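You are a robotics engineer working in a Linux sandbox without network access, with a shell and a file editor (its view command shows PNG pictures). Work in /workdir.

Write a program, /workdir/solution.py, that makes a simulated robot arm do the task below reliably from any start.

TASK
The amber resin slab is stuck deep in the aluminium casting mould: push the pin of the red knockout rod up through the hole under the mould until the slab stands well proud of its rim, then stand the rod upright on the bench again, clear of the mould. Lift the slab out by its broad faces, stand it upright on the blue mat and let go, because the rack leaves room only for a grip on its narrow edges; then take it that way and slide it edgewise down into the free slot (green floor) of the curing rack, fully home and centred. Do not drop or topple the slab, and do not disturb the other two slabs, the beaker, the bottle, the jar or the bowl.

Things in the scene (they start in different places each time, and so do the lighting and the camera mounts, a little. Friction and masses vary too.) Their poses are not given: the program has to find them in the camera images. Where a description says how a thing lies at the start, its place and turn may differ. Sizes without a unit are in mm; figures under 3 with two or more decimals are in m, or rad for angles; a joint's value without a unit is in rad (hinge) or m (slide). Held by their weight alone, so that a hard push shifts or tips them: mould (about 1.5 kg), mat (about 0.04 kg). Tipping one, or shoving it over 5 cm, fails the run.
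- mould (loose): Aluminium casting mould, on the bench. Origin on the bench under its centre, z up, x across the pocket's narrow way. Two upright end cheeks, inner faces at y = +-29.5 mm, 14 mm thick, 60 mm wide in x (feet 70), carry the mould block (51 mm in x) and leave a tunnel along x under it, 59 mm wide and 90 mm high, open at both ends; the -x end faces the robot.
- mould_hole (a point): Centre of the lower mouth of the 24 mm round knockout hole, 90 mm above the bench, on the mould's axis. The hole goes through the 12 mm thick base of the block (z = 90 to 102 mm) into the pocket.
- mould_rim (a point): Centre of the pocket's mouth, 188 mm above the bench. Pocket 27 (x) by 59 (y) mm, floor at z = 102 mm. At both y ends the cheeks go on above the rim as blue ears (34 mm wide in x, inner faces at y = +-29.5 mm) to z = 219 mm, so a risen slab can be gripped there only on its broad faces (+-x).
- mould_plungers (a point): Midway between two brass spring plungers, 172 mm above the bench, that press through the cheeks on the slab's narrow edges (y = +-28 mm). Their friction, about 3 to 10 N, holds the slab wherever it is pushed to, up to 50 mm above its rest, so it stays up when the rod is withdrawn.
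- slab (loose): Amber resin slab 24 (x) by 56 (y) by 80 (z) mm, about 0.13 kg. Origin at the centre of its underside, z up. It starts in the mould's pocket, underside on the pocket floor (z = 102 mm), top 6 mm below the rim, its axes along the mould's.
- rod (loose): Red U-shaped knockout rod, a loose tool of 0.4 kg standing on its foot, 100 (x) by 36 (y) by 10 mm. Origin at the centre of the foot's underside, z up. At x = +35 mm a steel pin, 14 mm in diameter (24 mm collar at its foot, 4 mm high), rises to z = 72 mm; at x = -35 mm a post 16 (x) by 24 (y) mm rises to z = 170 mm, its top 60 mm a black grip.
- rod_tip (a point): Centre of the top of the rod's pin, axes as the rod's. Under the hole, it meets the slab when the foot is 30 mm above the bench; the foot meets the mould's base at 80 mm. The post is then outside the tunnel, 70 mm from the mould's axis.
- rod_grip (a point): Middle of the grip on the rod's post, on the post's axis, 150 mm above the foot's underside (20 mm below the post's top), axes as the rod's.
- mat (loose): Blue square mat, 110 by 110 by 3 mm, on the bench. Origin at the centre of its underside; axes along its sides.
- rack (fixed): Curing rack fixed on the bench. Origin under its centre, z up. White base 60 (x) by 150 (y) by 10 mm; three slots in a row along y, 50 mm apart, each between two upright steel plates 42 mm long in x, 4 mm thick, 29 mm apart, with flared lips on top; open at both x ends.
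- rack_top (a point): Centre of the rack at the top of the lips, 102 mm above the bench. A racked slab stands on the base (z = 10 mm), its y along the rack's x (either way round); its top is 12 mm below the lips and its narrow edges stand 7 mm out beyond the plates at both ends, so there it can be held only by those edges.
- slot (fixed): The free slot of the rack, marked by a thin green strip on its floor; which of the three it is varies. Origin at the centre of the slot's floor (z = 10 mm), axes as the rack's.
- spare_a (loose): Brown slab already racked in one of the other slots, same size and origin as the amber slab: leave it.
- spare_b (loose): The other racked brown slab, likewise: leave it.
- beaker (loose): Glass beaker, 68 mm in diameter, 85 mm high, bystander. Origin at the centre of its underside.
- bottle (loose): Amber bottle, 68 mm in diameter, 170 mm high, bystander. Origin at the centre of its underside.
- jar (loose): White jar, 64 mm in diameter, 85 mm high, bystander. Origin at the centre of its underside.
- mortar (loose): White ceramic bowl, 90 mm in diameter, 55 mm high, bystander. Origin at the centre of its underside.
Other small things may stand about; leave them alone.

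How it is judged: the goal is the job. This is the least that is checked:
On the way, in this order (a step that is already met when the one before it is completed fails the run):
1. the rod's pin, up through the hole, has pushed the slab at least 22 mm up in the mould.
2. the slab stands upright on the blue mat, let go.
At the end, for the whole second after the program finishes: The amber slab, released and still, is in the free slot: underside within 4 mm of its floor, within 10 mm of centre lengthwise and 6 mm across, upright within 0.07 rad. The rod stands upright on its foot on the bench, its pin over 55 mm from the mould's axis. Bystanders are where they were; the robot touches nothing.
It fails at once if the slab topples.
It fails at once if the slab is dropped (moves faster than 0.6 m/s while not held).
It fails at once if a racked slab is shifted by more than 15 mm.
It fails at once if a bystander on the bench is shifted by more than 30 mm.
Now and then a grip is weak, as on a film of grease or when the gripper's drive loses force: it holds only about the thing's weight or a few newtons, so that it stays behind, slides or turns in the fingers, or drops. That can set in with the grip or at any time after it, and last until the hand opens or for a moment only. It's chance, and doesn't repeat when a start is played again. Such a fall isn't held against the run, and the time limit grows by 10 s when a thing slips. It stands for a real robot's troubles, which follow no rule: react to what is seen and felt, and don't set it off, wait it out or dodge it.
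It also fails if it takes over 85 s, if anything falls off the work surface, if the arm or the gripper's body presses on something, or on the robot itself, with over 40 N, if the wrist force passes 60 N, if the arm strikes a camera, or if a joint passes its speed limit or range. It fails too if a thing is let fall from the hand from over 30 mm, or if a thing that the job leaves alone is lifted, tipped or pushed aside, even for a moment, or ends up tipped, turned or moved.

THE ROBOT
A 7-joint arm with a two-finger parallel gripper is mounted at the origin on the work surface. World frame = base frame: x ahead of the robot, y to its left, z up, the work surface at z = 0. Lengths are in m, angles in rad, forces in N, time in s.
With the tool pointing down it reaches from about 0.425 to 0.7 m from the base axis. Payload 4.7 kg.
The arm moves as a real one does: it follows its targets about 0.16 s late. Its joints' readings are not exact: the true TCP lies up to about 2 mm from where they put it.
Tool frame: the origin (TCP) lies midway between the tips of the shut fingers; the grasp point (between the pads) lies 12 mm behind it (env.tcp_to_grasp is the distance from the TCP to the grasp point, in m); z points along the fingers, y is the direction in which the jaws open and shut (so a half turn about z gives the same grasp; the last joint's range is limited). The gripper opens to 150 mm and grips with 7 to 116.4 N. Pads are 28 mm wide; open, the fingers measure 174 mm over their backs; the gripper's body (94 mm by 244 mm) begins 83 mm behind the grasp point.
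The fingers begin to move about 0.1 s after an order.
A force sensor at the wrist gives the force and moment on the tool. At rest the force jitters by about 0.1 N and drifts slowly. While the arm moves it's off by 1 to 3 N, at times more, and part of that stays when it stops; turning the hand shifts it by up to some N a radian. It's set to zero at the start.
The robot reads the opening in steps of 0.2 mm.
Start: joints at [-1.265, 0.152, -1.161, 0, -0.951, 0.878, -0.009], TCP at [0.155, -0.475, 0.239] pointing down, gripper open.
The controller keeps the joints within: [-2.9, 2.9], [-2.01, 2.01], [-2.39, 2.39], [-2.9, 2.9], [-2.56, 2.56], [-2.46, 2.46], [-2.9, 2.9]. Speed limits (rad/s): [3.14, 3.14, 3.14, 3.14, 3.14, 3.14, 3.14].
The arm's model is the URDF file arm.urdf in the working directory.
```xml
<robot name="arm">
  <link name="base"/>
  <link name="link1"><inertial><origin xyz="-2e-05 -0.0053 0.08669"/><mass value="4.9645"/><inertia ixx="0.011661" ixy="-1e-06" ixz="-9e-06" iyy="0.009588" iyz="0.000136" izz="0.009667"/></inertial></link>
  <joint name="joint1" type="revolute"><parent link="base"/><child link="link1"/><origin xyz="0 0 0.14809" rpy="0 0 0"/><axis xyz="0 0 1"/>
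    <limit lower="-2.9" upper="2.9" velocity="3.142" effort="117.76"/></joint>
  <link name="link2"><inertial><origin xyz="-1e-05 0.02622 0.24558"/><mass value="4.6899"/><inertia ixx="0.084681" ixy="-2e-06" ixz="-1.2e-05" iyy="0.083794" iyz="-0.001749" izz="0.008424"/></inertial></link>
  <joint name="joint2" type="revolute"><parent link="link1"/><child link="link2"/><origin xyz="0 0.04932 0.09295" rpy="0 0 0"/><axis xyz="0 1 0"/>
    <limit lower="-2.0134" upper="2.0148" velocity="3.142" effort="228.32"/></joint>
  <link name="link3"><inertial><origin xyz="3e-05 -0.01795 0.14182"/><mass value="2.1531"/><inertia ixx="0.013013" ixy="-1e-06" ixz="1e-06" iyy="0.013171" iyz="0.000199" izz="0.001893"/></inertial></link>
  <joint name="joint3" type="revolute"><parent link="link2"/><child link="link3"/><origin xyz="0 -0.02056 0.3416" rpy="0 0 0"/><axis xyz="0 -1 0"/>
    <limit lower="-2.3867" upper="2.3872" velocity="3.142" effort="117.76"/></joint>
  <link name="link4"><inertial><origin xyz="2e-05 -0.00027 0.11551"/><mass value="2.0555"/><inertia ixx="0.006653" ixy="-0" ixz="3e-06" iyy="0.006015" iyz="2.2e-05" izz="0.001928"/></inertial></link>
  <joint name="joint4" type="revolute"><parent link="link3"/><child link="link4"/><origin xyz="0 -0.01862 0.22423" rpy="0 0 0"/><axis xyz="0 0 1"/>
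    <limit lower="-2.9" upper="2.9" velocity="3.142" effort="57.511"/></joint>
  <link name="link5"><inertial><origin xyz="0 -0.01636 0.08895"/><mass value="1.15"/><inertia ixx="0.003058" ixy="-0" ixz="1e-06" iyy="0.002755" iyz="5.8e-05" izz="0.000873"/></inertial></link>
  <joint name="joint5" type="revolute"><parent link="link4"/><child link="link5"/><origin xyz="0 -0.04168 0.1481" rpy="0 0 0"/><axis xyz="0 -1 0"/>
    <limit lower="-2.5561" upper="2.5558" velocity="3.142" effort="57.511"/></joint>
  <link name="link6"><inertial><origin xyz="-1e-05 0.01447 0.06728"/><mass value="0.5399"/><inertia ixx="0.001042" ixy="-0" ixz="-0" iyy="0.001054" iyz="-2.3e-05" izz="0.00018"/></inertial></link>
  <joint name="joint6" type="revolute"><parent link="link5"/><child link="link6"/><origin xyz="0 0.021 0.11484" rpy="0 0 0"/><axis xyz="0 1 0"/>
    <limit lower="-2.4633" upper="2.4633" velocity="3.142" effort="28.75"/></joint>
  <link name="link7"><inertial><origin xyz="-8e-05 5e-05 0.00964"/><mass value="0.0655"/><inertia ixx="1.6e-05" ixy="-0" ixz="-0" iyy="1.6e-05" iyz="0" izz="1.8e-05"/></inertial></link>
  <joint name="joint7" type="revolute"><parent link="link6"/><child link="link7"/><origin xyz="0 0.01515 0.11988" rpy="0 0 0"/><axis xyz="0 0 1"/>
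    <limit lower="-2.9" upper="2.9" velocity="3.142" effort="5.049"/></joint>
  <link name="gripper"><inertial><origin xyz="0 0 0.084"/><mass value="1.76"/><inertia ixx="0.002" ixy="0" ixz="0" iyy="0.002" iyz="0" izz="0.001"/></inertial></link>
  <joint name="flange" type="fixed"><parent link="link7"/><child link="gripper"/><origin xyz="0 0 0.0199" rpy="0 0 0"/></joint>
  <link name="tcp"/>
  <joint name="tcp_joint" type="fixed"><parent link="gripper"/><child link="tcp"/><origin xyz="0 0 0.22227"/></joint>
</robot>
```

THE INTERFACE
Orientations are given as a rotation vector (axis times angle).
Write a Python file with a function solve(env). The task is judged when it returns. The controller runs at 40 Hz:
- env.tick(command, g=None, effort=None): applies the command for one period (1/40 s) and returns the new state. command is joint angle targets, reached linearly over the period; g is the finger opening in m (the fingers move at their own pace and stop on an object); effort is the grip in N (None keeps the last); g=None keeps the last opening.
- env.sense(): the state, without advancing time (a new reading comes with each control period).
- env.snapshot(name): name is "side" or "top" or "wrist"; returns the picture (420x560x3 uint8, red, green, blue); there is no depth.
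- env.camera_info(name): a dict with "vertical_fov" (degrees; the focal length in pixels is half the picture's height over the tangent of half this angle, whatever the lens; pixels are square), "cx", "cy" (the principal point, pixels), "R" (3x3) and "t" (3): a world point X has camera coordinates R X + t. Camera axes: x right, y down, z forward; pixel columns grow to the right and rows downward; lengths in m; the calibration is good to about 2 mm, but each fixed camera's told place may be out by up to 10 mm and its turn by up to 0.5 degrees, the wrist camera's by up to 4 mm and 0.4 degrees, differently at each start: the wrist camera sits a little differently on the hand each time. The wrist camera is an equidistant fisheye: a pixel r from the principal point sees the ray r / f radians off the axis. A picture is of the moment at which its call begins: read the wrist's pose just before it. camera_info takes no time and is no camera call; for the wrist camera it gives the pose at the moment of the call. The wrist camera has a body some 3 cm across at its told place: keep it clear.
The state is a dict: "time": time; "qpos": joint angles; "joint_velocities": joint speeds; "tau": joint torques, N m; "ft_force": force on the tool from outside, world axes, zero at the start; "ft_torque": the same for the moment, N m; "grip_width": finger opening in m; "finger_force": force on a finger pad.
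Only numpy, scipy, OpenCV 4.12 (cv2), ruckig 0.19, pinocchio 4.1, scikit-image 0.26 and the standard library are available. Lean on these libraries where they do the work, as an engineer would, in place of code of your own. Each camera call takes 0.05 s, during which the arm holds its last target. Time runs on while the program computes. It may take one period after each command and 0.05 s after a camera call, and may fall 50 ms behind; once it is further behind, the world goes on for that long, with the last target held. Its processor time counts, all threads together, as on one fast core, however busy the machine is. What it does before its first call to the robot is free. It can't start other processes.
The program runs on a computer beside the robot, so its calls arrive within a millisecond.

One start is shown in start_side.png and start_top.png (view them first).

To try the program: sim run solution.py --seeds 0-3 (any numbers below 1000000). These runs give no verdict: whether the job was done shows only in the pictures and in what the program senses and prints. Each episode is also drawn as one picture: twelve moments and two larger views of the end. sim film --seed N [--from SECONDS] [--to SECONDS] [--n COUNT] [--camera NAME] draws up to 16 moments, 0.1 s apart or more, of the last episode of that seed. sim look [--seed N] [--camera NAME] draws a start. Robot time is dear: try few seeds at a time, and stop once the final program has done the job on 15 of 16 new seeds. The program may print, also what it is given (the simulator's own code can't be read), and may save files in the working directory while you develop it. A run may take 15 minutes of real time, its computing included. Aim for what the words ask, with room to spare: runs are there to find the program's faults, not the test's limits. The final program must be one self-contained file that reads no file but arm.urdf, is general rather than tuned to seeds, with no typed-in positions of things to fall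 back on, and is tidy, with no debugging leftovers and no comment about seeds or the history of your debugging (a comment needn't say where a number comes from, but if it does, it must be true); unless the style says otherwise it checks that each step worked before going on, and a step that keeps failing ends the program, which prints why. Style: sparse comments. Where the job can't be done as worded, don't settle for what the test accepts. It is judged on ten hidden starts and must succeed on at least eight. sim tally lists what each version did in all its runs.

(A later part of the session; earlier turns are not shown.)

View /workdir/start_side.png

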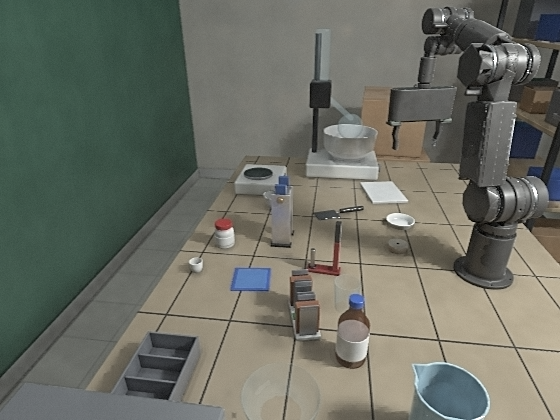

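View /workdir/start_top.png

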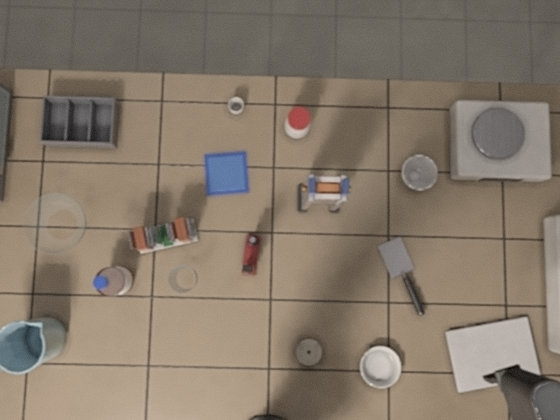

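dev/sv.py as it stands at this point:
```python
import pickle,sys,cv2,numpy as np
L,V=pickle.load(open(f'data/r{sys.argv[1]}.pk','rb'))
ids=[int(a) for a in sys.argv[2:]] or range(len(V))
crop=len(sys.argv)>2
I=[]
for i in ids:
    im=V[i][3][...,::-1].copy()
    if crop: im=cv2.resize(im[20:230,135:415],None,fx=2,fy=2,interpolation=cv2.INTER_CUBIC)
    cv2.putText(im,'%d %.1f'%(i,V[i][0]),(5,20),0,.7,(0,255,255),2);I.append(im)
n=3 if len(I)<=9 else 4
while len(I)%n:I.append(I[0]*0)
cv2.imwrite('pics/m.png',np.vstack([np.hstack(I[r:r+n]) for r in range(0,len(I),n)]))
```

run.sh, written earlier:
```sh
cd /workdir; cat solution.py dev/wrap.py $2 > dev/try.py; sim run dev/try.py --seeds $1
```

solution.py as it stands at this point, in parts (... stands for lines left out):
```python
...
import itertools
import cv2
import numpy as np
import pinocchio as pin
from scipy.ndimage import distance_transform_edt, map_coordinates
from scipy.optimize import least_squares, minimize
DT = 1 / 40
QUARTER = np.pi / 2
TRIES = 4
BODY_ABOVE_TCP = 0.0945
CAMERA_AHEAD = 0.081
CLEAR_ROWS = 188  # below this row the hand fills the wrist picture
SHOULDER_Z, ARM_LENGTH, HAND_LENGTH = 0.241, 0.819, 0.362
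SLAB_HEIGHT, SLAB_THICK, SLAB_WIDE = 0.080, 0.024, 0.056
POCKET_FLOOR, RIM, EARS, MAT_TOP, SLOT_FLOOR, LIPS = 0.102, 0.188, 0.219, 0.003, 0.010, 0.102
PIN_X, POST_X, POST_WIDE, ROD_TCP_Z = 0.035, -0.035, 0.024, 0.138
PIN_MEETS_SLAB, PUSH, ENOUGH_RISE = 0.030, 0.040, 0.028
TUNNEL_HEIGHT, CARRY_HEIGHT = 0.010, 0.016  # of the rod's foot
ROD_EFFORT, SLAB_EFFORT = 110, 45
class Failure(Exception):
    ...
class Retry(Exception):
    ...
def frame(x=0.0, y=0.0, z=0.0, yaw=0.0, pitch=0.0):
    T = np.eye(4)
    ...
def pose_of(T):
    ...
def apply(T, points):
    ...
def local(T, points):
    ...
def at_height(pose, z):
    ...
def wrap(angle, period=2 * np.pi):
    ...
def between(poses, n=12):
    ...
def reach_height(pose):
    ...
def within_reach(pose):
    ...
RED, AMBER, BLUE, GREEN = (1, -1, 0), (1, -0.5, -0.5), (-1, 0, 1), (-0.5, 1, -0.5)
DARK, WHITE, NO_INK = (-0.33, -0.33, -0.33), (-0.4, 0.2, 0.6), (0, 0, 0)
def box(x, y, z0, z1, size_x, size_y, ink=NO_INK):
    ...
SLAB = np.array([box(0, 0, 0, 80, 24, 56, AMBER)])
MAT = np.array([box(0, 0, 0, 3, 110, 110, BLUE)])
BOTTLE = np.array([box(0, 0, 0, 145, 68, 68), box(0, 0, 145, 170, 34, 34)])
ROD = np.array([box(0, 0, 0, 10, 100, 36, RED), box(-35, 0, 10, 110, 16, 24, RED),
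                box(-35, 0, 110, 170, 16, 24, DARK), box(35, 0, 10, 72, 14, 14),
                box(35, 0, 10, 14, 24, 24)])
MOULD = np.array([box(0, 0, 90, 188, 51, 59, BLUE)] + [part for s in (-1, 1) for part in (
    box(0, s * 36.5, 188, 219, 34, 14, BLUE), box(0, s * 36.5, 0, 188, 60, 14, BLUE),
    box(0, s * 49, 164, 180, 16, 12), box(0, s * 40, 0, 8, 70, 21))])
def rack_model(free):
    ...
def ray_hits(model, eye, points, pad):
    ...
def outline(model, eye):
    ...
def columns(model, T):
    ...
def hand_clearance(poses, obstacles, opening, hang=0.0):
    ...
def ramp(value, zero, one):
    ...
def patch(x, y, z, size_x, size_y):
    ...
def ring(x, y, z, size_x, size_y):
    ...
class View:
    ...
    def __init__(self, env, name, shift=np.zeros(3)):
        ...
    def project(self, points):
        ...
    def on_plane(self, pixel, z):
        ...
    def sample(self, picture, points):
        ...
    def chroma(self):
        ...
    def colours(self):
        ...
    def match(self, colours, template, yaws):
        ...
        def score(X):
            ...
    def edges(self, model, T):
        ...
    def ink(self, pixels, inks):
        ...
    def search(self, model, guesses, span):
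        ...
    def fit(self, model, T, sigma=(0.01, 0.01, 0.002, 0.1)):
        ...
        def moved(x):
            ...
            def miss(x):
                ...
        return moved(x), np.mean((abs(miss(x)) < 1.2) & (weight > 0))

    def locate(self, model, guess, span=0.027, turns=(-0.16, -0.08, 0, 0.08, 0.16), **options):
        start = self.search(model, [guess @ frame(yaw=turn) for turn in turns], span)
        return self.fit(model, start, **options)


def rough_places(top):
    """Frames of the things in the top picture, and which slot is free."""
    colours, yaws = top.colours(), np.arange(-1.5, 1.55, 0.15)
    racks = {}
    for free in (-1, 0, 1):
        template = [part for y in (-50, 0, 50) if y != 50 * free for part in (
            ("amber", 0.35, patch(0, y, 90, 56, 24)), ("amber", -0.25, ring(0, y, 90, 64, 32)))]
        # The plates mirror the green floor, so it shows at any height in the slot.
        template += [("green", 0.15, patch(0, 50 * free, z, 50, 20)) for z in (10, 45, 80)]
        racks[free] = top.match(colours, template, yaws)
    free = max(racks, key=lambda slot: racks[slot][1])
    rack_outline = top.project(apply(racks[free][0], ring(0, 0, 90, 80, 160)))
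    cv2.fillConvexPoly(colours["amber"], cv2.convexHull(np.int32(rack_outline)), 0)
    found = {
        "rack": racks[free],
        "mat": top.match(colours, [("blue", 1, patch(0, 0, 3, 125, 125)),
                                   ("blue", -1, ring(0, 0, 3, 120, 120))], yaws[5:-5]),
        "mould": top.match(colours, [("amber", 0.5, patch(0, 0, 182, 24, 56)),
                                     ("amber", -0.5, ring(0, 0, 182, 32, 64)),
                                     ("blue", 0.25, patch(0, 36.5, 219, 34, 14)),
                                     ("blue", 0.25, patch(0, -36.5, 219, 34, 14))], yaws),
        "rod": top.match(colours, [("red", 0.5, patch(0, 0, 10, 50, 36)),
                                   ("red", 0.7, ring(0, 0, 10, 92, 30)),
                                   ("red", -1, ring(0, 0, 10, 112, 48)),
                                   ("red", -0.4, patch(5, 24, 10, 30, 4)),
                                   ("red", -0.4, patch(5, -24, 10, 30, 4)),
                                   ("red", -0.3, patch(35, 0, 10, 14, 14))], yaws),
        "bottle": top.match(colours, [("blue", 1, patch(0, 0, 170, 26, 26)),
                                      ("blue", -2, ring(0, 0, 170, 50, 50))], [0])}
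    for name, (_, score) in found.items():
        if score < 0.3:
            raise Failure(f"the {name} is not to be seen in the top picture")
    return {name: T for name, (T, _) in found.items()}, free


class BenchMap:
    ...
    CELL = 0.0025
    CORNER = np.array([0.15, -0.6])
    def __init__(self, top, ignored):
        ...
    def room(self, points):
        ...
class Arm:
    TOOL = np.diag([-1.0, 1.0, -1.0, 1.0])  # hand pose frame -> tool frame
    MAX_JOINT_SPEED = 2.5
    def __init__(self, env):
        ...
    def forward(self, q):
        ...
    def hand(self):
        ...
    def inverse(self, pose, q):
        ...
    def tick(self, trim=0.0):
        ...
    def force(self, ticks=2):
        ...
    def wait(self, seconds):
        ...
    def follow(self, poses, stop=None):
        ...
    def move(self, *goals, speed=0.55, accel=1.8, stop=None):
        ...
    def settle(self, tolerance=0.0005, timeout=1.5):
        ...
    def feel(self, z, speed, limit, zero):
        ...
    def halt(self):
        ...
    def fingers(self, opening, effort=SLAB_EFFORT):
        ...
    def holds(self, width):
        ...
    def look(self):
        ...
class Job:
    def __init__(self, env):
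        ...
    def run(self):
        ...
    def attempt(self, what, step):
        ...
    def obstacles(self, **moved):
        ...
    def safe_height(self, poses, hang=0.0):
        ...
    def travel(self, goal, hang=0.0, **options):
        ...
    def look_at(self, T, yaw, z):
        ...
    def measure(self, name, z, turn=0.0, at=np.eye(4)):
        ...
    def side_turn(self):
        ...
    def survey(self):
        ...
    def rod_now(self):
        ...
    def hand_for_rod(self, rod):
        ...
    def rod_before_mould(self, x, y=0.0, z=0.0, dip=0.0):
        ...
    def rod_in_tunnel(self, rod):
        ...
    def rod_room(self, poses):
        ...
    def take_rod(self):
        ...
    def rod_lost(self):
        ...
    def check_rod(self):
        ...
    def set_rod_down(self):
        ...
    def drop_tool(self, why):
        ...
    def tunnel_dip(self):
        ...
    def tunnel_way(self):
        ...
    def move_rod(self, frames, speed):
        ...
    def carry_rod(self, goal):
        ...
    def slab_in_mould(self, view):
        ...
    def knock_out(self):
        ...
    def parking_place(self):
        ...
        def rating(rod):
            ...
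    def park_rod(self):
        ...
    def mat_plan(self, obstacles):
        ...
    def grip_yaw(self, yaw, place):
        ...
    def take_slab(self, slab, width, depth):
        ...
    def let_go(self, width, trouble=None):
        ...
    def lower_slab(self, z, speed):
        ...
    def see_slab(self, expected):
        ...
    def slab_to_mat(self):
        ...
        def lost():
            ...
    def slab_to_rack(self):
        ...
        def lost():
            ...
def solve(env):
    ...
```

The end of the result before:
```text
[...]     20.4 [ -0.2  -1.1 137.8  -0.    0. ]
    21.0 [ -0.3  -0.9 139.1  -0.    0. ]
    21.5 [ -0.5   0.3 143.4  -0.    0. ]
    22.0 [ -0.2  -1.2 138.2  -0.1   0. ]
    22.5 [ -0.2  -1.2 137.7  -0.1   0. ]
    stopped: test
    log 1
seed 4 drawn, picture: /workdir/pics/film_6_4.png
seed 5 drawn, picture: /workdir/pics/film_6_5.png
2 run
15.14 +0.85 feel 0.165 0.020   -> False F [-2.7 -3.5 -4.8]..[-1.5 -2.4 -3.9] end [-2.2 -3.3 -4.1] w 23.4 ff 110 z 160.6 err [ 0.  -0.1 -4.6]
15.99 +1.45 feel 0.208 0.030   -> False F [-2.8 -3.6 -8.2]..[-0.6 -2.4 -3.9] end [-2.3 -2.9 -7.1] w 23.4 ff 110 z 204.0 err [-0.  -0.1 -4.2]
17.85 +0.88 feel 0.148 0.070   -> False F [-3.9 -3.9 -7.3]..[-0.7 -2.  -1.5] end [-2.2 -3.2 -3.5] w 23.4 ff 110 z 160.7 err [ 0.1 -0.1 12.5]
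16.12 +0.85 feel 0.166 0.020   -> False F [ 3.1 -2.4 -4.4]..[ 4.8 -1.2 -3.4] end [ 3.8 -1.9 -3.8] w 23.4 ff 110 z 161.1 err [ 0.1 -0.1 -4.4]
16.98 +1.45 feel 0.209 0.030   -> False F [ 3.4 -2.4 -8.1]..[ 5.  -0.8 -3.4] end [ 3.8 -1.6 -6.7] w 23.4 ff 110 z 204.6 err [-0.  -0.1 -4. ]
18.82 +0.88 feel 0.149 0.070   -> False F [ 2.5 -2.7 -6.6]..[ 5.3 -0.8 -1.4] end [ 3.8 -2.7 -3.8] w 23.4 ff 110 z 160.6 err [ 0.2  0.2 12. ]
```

```bash
cd /workdir; sh dev/run.sh 3 dev/x1.py; grep -h feel data/r3.txt; python dev/sv.py 3 7 8 9 10 11 12 13 14 16
```

View /workdir/pics/m.png

```text
seed 3: ran (25.38 s, 1.11 s of it while the program computed)
  peaks (forces smoothed over 0.04 s; joint_speed as a share of its limit): {'wrist_N': 7.65, 'joint_speed': 0.78}
  printed:
    20.1 [  2.8  -0.2 137.9   0.2   0. ]
    20.6 [  2.7  -1.2 137.7   0.1   0. ]
    21.1 [  2.6  -2.  137.1   0.2   0. ]
    21.6 [  2.1   1.4 134.7   0.    0. ]
    22.1 [  1.7  -0.6 148.1   0.1   0. ]
    22.6 [  1.4  -0.6 148.1   0.4   0. ]
    23.1 [  1.4  -0.7 148.1   0.4   0. ]
    23.6 [  1.2  -0.7 148.1   0.2   0. ]
    stopped: test
    log 3
seed 3 drawn, picture: /workdir/pics/film_7_3.png
1 run
16.29 +0.85 feel 0.165 0.020   -> False F [-2.7 -0.5 -5.1]..[-1.5  1.  -4. ] end [-1.8  0.7 -5.1] w 23.4 ff 110 z 160.6 err [-0.   0.3 -4.5]
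17.14 +1.45 feel 0.208 0.030   -> False F [-2.6 -0.8 -9.1]..[-1.1  1.  -4.1] end [-1.7  0.7 -7.6] w 23.4 ff 110 z 203.8 err [-0.1 -0.1 -4.4]
18.99 +0.88 feel 0.148 0.070   -> False F [-3.2 -1.4 -7.4]..[-0.6  0.6 -1.8] end [-1.5  0.3 -4.1] w 23.4 ff 110 z 159.7 err [ 0.1 -0.2 11.6]
```

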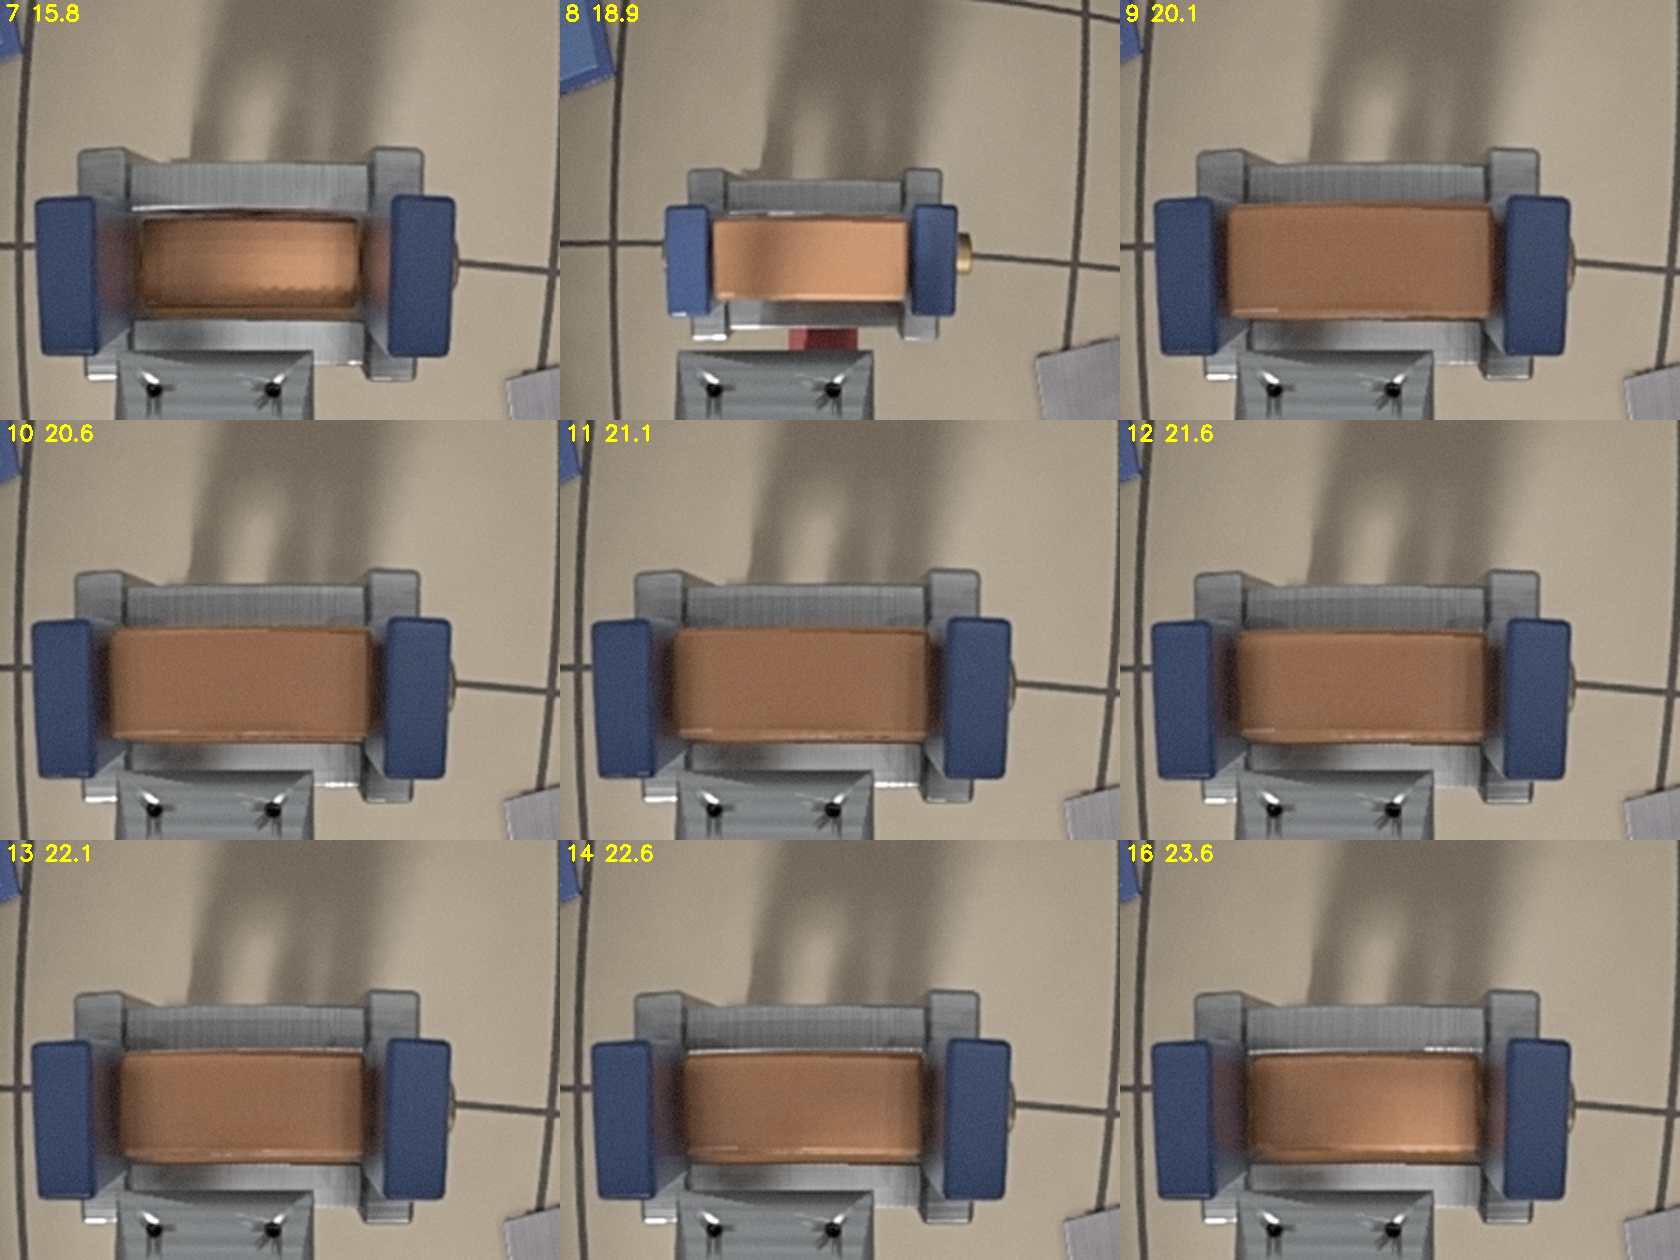

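```bash
cd /workdir; python - <<'E'
s=open('solution.py').read()
s=s.replace('''def rough_places(top):''','''def slab_rise(view, mould):
    """How far the slab is above its rest, from the spacing of its top's ends; None if unseen."""
    rises, shifts = np.arange(-0.004, 0.07, 0.001), np.linspace(-0.002, 0.002, 9)
    rise, shift, x = np.meshgrid(rises, shifts, np.linspace(-0.007, 0.007, 8), indexing="ij")
    z = POCKET_FLOOR + SLAB_HEIGHT + rise
    pixel = (view.eye[2] - z) / view.focal

    def red(y):
        return view.sample(view.smooth[..., 0], apply(mould, np.stack([x, shift + y, z], -1))).mean(-1)

    ends = [np.maximum(red(s * (SLAB_WIDE / 2 - pixel)) - red(s * (SLAB_WIDE / 2 + pixel)), 0)
            for s in (-1, 1)]
    score = np.sqrt(ends[0] * ends[1]).max(1)
    amber = view.sample(view.colours()["amber"], apply(mould, patch(0, 0, 188, 14, 40))).mean()
    return rises[score.argmax()] if amber > 0.4 else None


def rough_places(top):''')
open('solution.py','w').write(s)
E
cat > dev/rp.py <<'E'
import sys;sys.path.insert(0,'.')
from solution import *
import pickle
np.set_printoptions(precision=1,suppress=True,linewidth=200)
class Rec:
    def __init__(s,v):s.v=v
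    def camera_info(s,n):return s.v[2]
    def snapshot(s,n):return s.v[3]
def views(k):return [View(Rec(v),v[1]) for v in pickle.load(open(f'data/r{k}.pk','rb'))[1]]
E
cat > dev/t7.py <<'E'
from rp import *
for k in range(4):
    W=views(k);M=rough_places(W[0])[0]['mould'];M=W[2].locate(MOULD,M)[0];o=[]
    for i,w in enumerate(W):
        if i==0:continue
        if np.linalg.norm(w.eye[:2]-M[:2,3])<.03:
            T,s=w.locate(MOULD,M,.012,(0,),sigma=(.01,.01,.004,.1));r=slab_rise(w,T);o.append('%d:%s'%(i,None if r is None else round(r*1e3)))
    print(k,*o)
E
python dev/t7.py
```

```text
0 1:-4 2:-4 7:46 8:41 10:-2 11:-2 12:-4 13:-4
1 1:52 2:31 7:45 8:41 9:41 10:41 11:41 12:41 13:41 14:41 15:41 16:41
2 1:-3 2:-4 7:46 8:42 9:42 10:41 11:41 12:42 13:41 14:41 15:41 16:41
3 1:-4 2:-4 7:46 8:41 9:32 10:28 11:25 12:21 13:19 14:14 15:10 16:10
```

```bash
cd /workdir; python - <<'E'
s=open('solution.py').read()
a=s.index('    def red(y):');b=s.index('def rough_places')
s=s[:a]+'''    red, amber = view.smooth[..., 0], view.colours()["amber"]

    def beyond(picture, end, pixels):
        y = shift + end * (SLAB_WIDE / 2 + pixels * pixel)
        return view.sample(picture, apply(mould, np.stack([x, y, z], -1))).mean(-1)

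    # The ears mirror the slab, but dimly: its true ends are where the red falls off most.
    ends = [np.maximum(beyond(red, end, -1) - beyond(red, end, 1), 0) * beyond(amber, end, -2)
            for end in (-1, 1)]
    score = np.sqrt(ends[0] * ends[1]).max(1)
    return rises[score.argmax()] if score.max() > 4 else None


'''+s[b:]
open('solution.py','w').write(s)
E
python dev/t7.py
cat > dev/x2.py <<'E'
def _ko(self):
    arm = self.arm
    self.take_rod(); way = self.tunnel_way(); self.carry_rod(way[0]); arm.settle(0.0015); self.check_rod()
    self.move_rod(way[1:], 0.1); arm.settle(0.0015); self.slab_in_mould(arm.look())
    def rise():
        v=arm.look();T,s=v.locate(MOULD,self.at['mould'],.003,(0,),sigma=(.01,.01,.004,.1));r=slab_rise(v,T)
        S,_=v.fit(SLAB,T@frame(z=.102+r),(.003,.002,.0003,.03));return '%d(%.1f)'%(round(r*1e3),local(T,S[:3,3])[0]*1e3)
    for dx,push,v in ((0,.026,.07),(0,.034,.07),(-.003,.040,.07),(0,.040,.01),(.003,.040,.07),(0,.045,.07)):
        self.move_rod([self.rod_before_mould(dx,0,TUNNEL_HEIGHT)],.1);arm.settle()
        zero, base = arm.force(3), arm.pose[2] - TUNNEL_HEIGHT
        arm.feel(base + PIN_MEETS_SLAB + push, 0.04, 14, zero);arm.wait(.4);o=[rise(),'%.1f'%(zero-arm.force(5))[2]]
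        arm.feel(arm.pose[2]-.008,v,7,zero)
        arm.feel(base + TUNNEL_HEIGHT, 0.07, 7, zero);arm.wait(.2)
        for i in range(4):o.append(rise());arm.wait(.6)
        print(dx,push,v,*o)
    raise Failure('test')
Job.knock_out=_ko
E
sh dev/run.sh 3 dev/x2.py
```

```text
0 1:-4 2:-4 7:1 8:39 10:-2 11:-2 12:-4 13:-4
1 1:-4 2:-4 7:-3 8:41 9:41 10:41 11:41 12:41 13:41 14:41 15:41 16:41
2 1:-2 2:-4 7:-1 8:41 9:41 10:40 11:40 12:40 13:40 14:40 15:40 16:40
3 1:-4 2:-4 7:1 8:39 9:34 10:30 11:26 12:21 13:19 14:15 15:10 16:10
seed 3: ran (55.52 s, 0.57 s of it while the program computed)
  peaks (forces smoothed over 0.04 s; joint_speed as a share of its limit): {'wrist_N': 7.86, 'joint_speed': 0.78}
  printed:
    0 0.026 0.07 25(0.5) 3.1 20(1.2) 15(1.3) 11(1.2) 6(1.3)
    0 0.034 0.07 35(0.8) 3.4 25(0.8) 21(0.2) 18(-0.1) 10(1.3)
    -0.003 0.04 0.07 40(1.3) 2.6 36(0.0) 36(0.0) 36(0.0) 36(0.0)
    0 0.04 0.01 41(0.3) 2.7 36(0.0) 33(0.0) 33(0.0) 33(0.0)
    0.003 0.04 0.07 39(-1.3) 3.5 31(0.0) 26(1.5) 22(1.6) 17(0.0)
    0 0.045 0.07 46(1.7) 3.1 40(0.0) 35(0.0) 30(2.4) 24(0.8)
    stopped: test
    log 4
seed 3 drawn, picture: /workdir/pics/film_8_3.png
1 run
```

```bash
cd /workdir; cat > dev/t8.py <<'E'
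from rp import *
for k in map(int,sys.argv[1:]):
    W=views(k);M=rough_places(W[0])[0]['mould'];M=W[2].locate(MOULD,M)[0]
    for i,w in enumerate(W):
        if i>6 and np.linalg.norm(w.eye[:2]-M[:2,3])<.03:
            T,s=w.locate(MOULD,M,.012,(0,),sigma=(.01,.01,.004,.1));r=slab_rise(w,T)
            G=T@frame(z=.102+r);top=np.array([box(0,0,79,80,24,56,AMBER)])
            S,sh=w.fit(top,w.search(top,[G],.0045),(.005,.005,.0003,.05))
            print(k,i,round(r*1e3),pose_of(np.linalg.inv(T)@S)[[0,1,3]]*[1e3,1e3,57.3],round(sh,2),'mould',pose_of(T)*[1e3,1e3,1e3,57,57])
E
python dev/t8.py 4 1 2; python dev/sv.py 4 13 14 15 18 19 20 23 24 25 28 29 30 33 34 35 36
```

View /workdir/pics/m.png

```text
4 7 2 [-1.3  1.2 -0.4] 0.67 mould [ 536.2 -137.6    0.5    2.8   -0. ]
4 8 25 [ 0.5 -0.1 -0. ] 0.96 mould [ 536.  -137.3    0.2    2.8   -0. ]
4 9 20 [ 1.2  0.2 -0.2] 0.72 mould [ 536.1 -137.6    0.5    2.8   -0. ]
4 10 15 [1.3 1.4 0.2] 0.8 mould [ 536.2 -137.6    0.5    2.7   -0. ]
4 11 11 [1.2 1.8 0.2] 0.78 mould [ 536.2 -137.6    0.5    2.7   -0. ]
4 12 7 [ 1.   2.3 -0. ] 0.79 mould [ 536.1 -137.6    0.5    2.7   -0. ]
4 13 35 [ 0.8  1.2 -0.2] 0.86 mould [ 535.9 -137.3   -0.     2.9   -0. ]
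4 14 25 [ 2.1 -0.1 -0.1] 0.63 mould [ 536.2 -137.6    0.5    2.8   -0. ]
4 15 21 [ 2.4  0.2 -0. ] 0.64 mould [ 536.2 -137.6    0.5    2.7   -0. ]
4 16 18 [1.6 1.4 0.1] 0.79 mould [ 536.1 -137.6    0.5    2.7   -0. ]
4 17 10 [1.3 1.6 0.2] 0.79 mould [ 536.2 -137.6    0.4    2.7   -0. ]
4 18 40 [ 1.4 -0.1 -0.3] 1.0 mould [ 535.9 -137.3   -0.     2.9   -0. ]
4 19 36 [ 3.   0.  -0.2] 0.59 mould [ 536.2 -137.5    0.5    2.8   -0. ]
4 20 36 [ 3.   0.1 -0. ] 0.61 mould [ 536.2 -137.6    0.5    2.7   -0. ]
4 21 36 [ 3.  -0.1 -0.1] 0.61 mould [ 536.2 -137.6    0.5    2.7   -0. ]
4 22 36 [ 3.  -0.1 -0.2] 0.74 mould [ 536.2 -137.6    0.5    2.7   -0. ]
4 23 41 [ 0.3  0.1 -0.2] 0.97 mould [ 535.9 -137.3   -0.2    2.9   -0. ]
4 24 36 [-3.   0.4  0.2] 0.9 mould [ 536.2 -137.6    0.5    2.8   -0. ]
4 25 33 [-3.   0.3  0.3] 0.94 mould [ 536.2 -137.6    0.5    2.7   -0. ]
4 26 33 [-2.9  0.3  0.2] 0.96 mould [ 536.1 -137.6    0.5    2.7   -0. ]
4 27 33 [-2.9  0.2  0.2] 0.98 mould [ 536.2 -137.6    0.5    2.7   -0. ]
4 28 39 [-0.7 -0.  -0.4] 0.92 mould [ 535.9 -137.3   -0.1    2.9   -0. ]
4 29 31 [-2.3  0.2  0.2] 0.91 mould [ 536.1 -137.6    0.5    2.8   -0. ]
4 30 26 [-2.5  0.1  0. ] 0.89 mould [ 536.1 -137.6    0.5    2.8   -0. ]
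4 31 22 [-2.3  0.2  0. ] 1.0 mould [ 536.1 -137.6    0.5    2.7   -0. ]
4 32 17 [-2.   0.1  0.2] 0.98 mould [ 536.1 -137.6    0.5    2.8   -0. ]
4 33 46 [ 1.7  0.1 -0.2] 0.99 mould [ 535.9 -137.3   -0.2    2.9   -0. ]
4 34 40 [2.5 0.2 0.4] 0.88 mould [ 536.2 -137.6    0.5    2.7   -0. ]
4 35 35 [2.6 0.  0.3] 0.95 mould [ 536.2 -137.6    0.5    2.7   -0. ]
4 36 30 [ 2.4 -0.2  0. ] 1.0 mould [ 536.2 -137.6    0.5    2.7   -0. ]
4 37 24 [ 2.1 -0.1 -0.2] 0.71 mould [ 536.1 -137.6    0.5    2.7   -0. ]
1 7 -3 [-2.9  4.1 -0.1] 0.47 mould [614.6 -66.1  -2.8  -5.9   0. ]
1 8 41 [0.7 0.  0.2] 0.91 mould [614.7 -66.   -3.3  -5.8   0. ]
1 9 41 [-0.6  0.3  0.3] 0.87 mould [614.6 -66.1  -2.9  -6.    0. ]
1 10 41 [-0.5  0.2  0.2] 0.89 mould [614.6 -66.1  -2.8  -5.9   0. ]
1 11 41 [-0.5  0.3  0.3] 0.89 mould [614.6 -66.1  -2.9  -5.9   0. ]
1 12 41 [-0.6  0.3  0. ] 0.89 mould [614.6 -66.2  -2.9  -5.9   0. ]
1 13 41 [-0.6  0.3 -0. ] 0.88 mould [614.6 -66.1  -2.8  -5.8   0. ]
1 14 41 [-0.6  0.3 -0.1] 0.89 mould [614.6 -66.1  -2.9  -5.8   0. ]
1 15 41 [-0.6  0.2 -0.1] 0.93 mould [614.6 -66.1  -2.9  -5.8   0. ]
1 16 41 [-0.6  0.3 -0. ] 0.89 mould [614.6 -66.1  -2.9  -5.9   0. ]
2 7 -1 [-1.1  1.8 -0.4] 0.59 mould [ 592.7 -228.8   -4.2  -11.3    0. ]
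2 8 41 [ 0.8 -0.1  0.1] 0.89 mould [ 592.4 -228.6   -4.6  -11.2    0. ]
2 9 41 [ 0.3 -0.2  0.2] 0.93 mould [ 592.7 -228.8   -4.2  -11.3    0. ]
2 10 40 [ 0.2 -0.2  0.3] 0.91 mould [ 592.7 -228.8   -4.2  -11.3    0. ]
2 11 40 [ 0.2 -0.3  0.2] 0.97 mould [ 592.7 -228.8   -4.2  -11.3    0. ]
2 12 40 [ 0.3 -0.3  0.2] 0.95 mould [ 592.7 -228.8   -4.2  -11.3    0. ]
2 13 40 [ 0.2 -0.1  0.1] 0.93 mould [ 592.6 -228.8   -4.2  -11.3    0. ]
2 14 40 [ 0.2 -0.2  0.2] 0.94 mould [ 592.6 -228.8   -4.2  -11.3    0. ]
2 15 40 [ 0.2 -0.1  0.2] 0.9 mould [ 592.6 -228.8   -4.2  -11.4    0. ]
2 16 40 [ 0.2 -0.2  0.2] 0.93 mould [ 592.6 -228.8   -4.2  -11.3    0. ]
```

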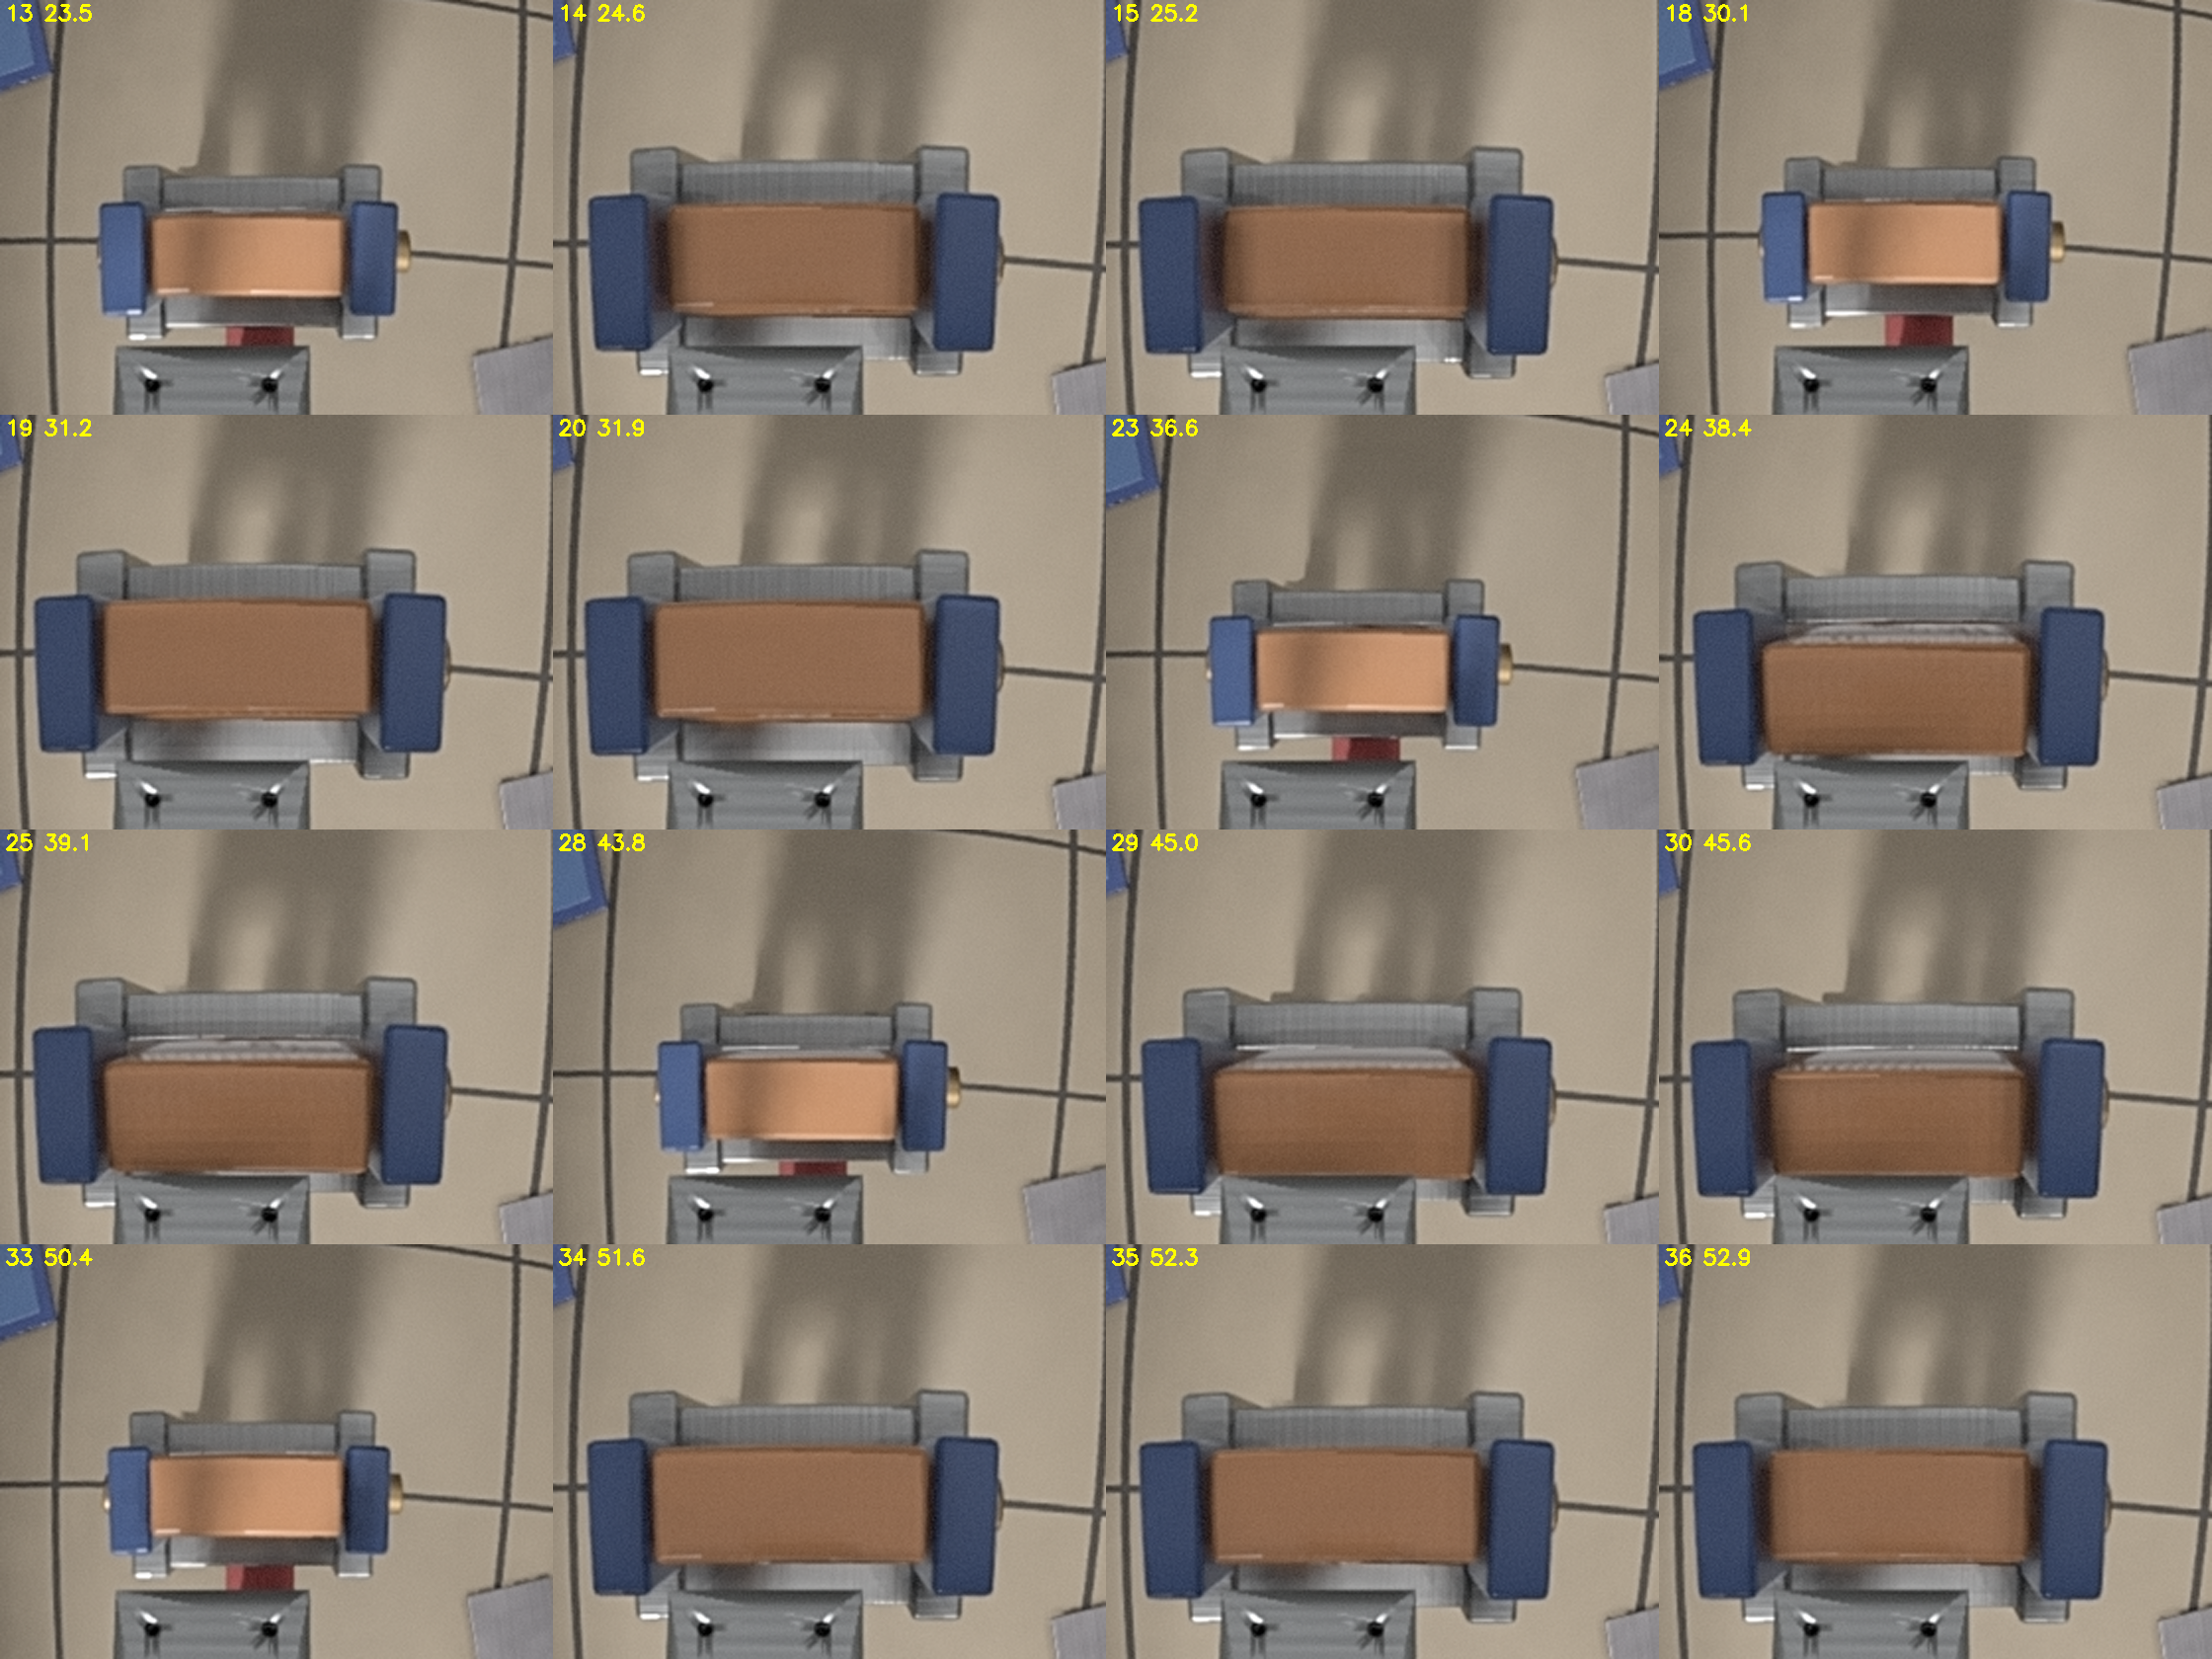

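```bash
cd /workdir; cat > dev/x2.py <<'E'
def _ko(self):
    arm = self.arm
    self.take_rod(); way = self.tunnel_way(); self.carry_rod(way[0]); arm.settle(0.0015); self.check_rod()
    self.move_rod(way[1:], 0.1); arm.settle(0.0015); self.slab_in_mould(arm.look())
    top=np.array([box(0,0,79,80,24,56,AMBER)])
    def rise():
        v=arm.look();T,s=v.locate(MOULD,self.at['mould'],.003,(0,),sigma=(.01,.01,.004,.1));r=slab_rise(v,T)
        S,_=v.fit(top,v.search(top,[T@frame(z=.102+r)],.0045),(.005,.005,.0003,.05));return '%d(%.1f)'%(round(r*1e3),local(T,S[:3,3])[0]*1e3)
    zero=arm.force(3)
    def go(x,y,z,v):arm.move(self.hand_for_rod(self.rod_before_mould(x/1e3,y/1e3,z/1e3)),speed=v)
    for x0,x1,y1,push,v in TR:
        go(x0,0,40,.1);go(x0,0,30+push,.06);arm.wait(.2);go(x1,y1,30+push,.015);arm.wait(.3);o=[rise(),'%.1f'%(zero-arm.force(5))[2]]
        go(x1,y1,28+push,v);go(0,0,40,.12)
        for i in range(3):o.append(rise());arm.wait(.5)
        print(x0,x1,y1,push,v,*o)
        if arm.state['time']>78:break
    raise Failure('test')
Job.knock_out=_ko
TR=[(0,-3,0,40,.01),(0,0,0,40,.003),(0,3,0,40,.01),(-1.5,2.5,0,40,.01),(0,0,3,40,.01),(1.5,-2.5,0,40,.01),(0,0,0,40,.003),(0,-3,0,44,.01),(0,3,0,44,.01),(0,-3,0,36,.05),(0,3,0,36,.05),(0,0,-3,40,.01)]
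E
sh dev/run.sh 3 dev/x2.py
```

```text
seed 3: ran (72.04 s, 0.54 s of it while the program computed)
  peaks (forces smoothed over 0.04 s; joint_speed as a share of its limit): {'wrist_N': 10.89, 'joint_speed': 0.78}
  printed:
    0 -3 0 40 0.01 43(-1.9) 0.2 42(-2.2) 42(-2.3) 42(-2.3)
    0 0 0 40 0.003 42(-2.2) -0.3 42(-2.3) 42(-2.3) 42(-2.3)
    0 3 0 40 0.01 42(-2.4) -0.0 40(-2.5) 36(-2.6) 33(-2.6)
    -1.5 2.5 0 40 0.01 42(1.8) -0.0 40(2.0) 41(1.9) 40(2.0)
    0 0 3 40 0.01 40(1.7) 2.8 40(2.0) 39(2.2) 38(2.2)
    1.5 -2.5 0 40 0.01 42(1.6) -0.1 37(3.1) 33(2.6) 29(2.3)
    0 0 0 40 0.003 39(0.6) 3.0 37(2.6) 36(2.6) 36(2.7)
    0 -3 0 44 0.01 46(-0.8) 3.3 42(-2.4) 39(-2.6) 35(-2.7)
    0 3 0 44 0.01 46(1.7) -0.4 44(1.9) 41(2.4) 37(2.4)
    0 -3 0 36 0.05 40(-1.5) 0.5 37(-1.9) 36(-2.2) 35(-2.2)
    0 3 0 36 0.05 38(-3.1) 0.3 36(-3.0) 31(-3.1) 29(-2.7)
    0 0 -3 40 0.01 41(1.7) 2.6 39(1.8) 40(1.9) 39(1.9)
    stopped: test
    log 5
seed 3 drawn, picture: /workdir/pics/film_9_3.png
1 run
```

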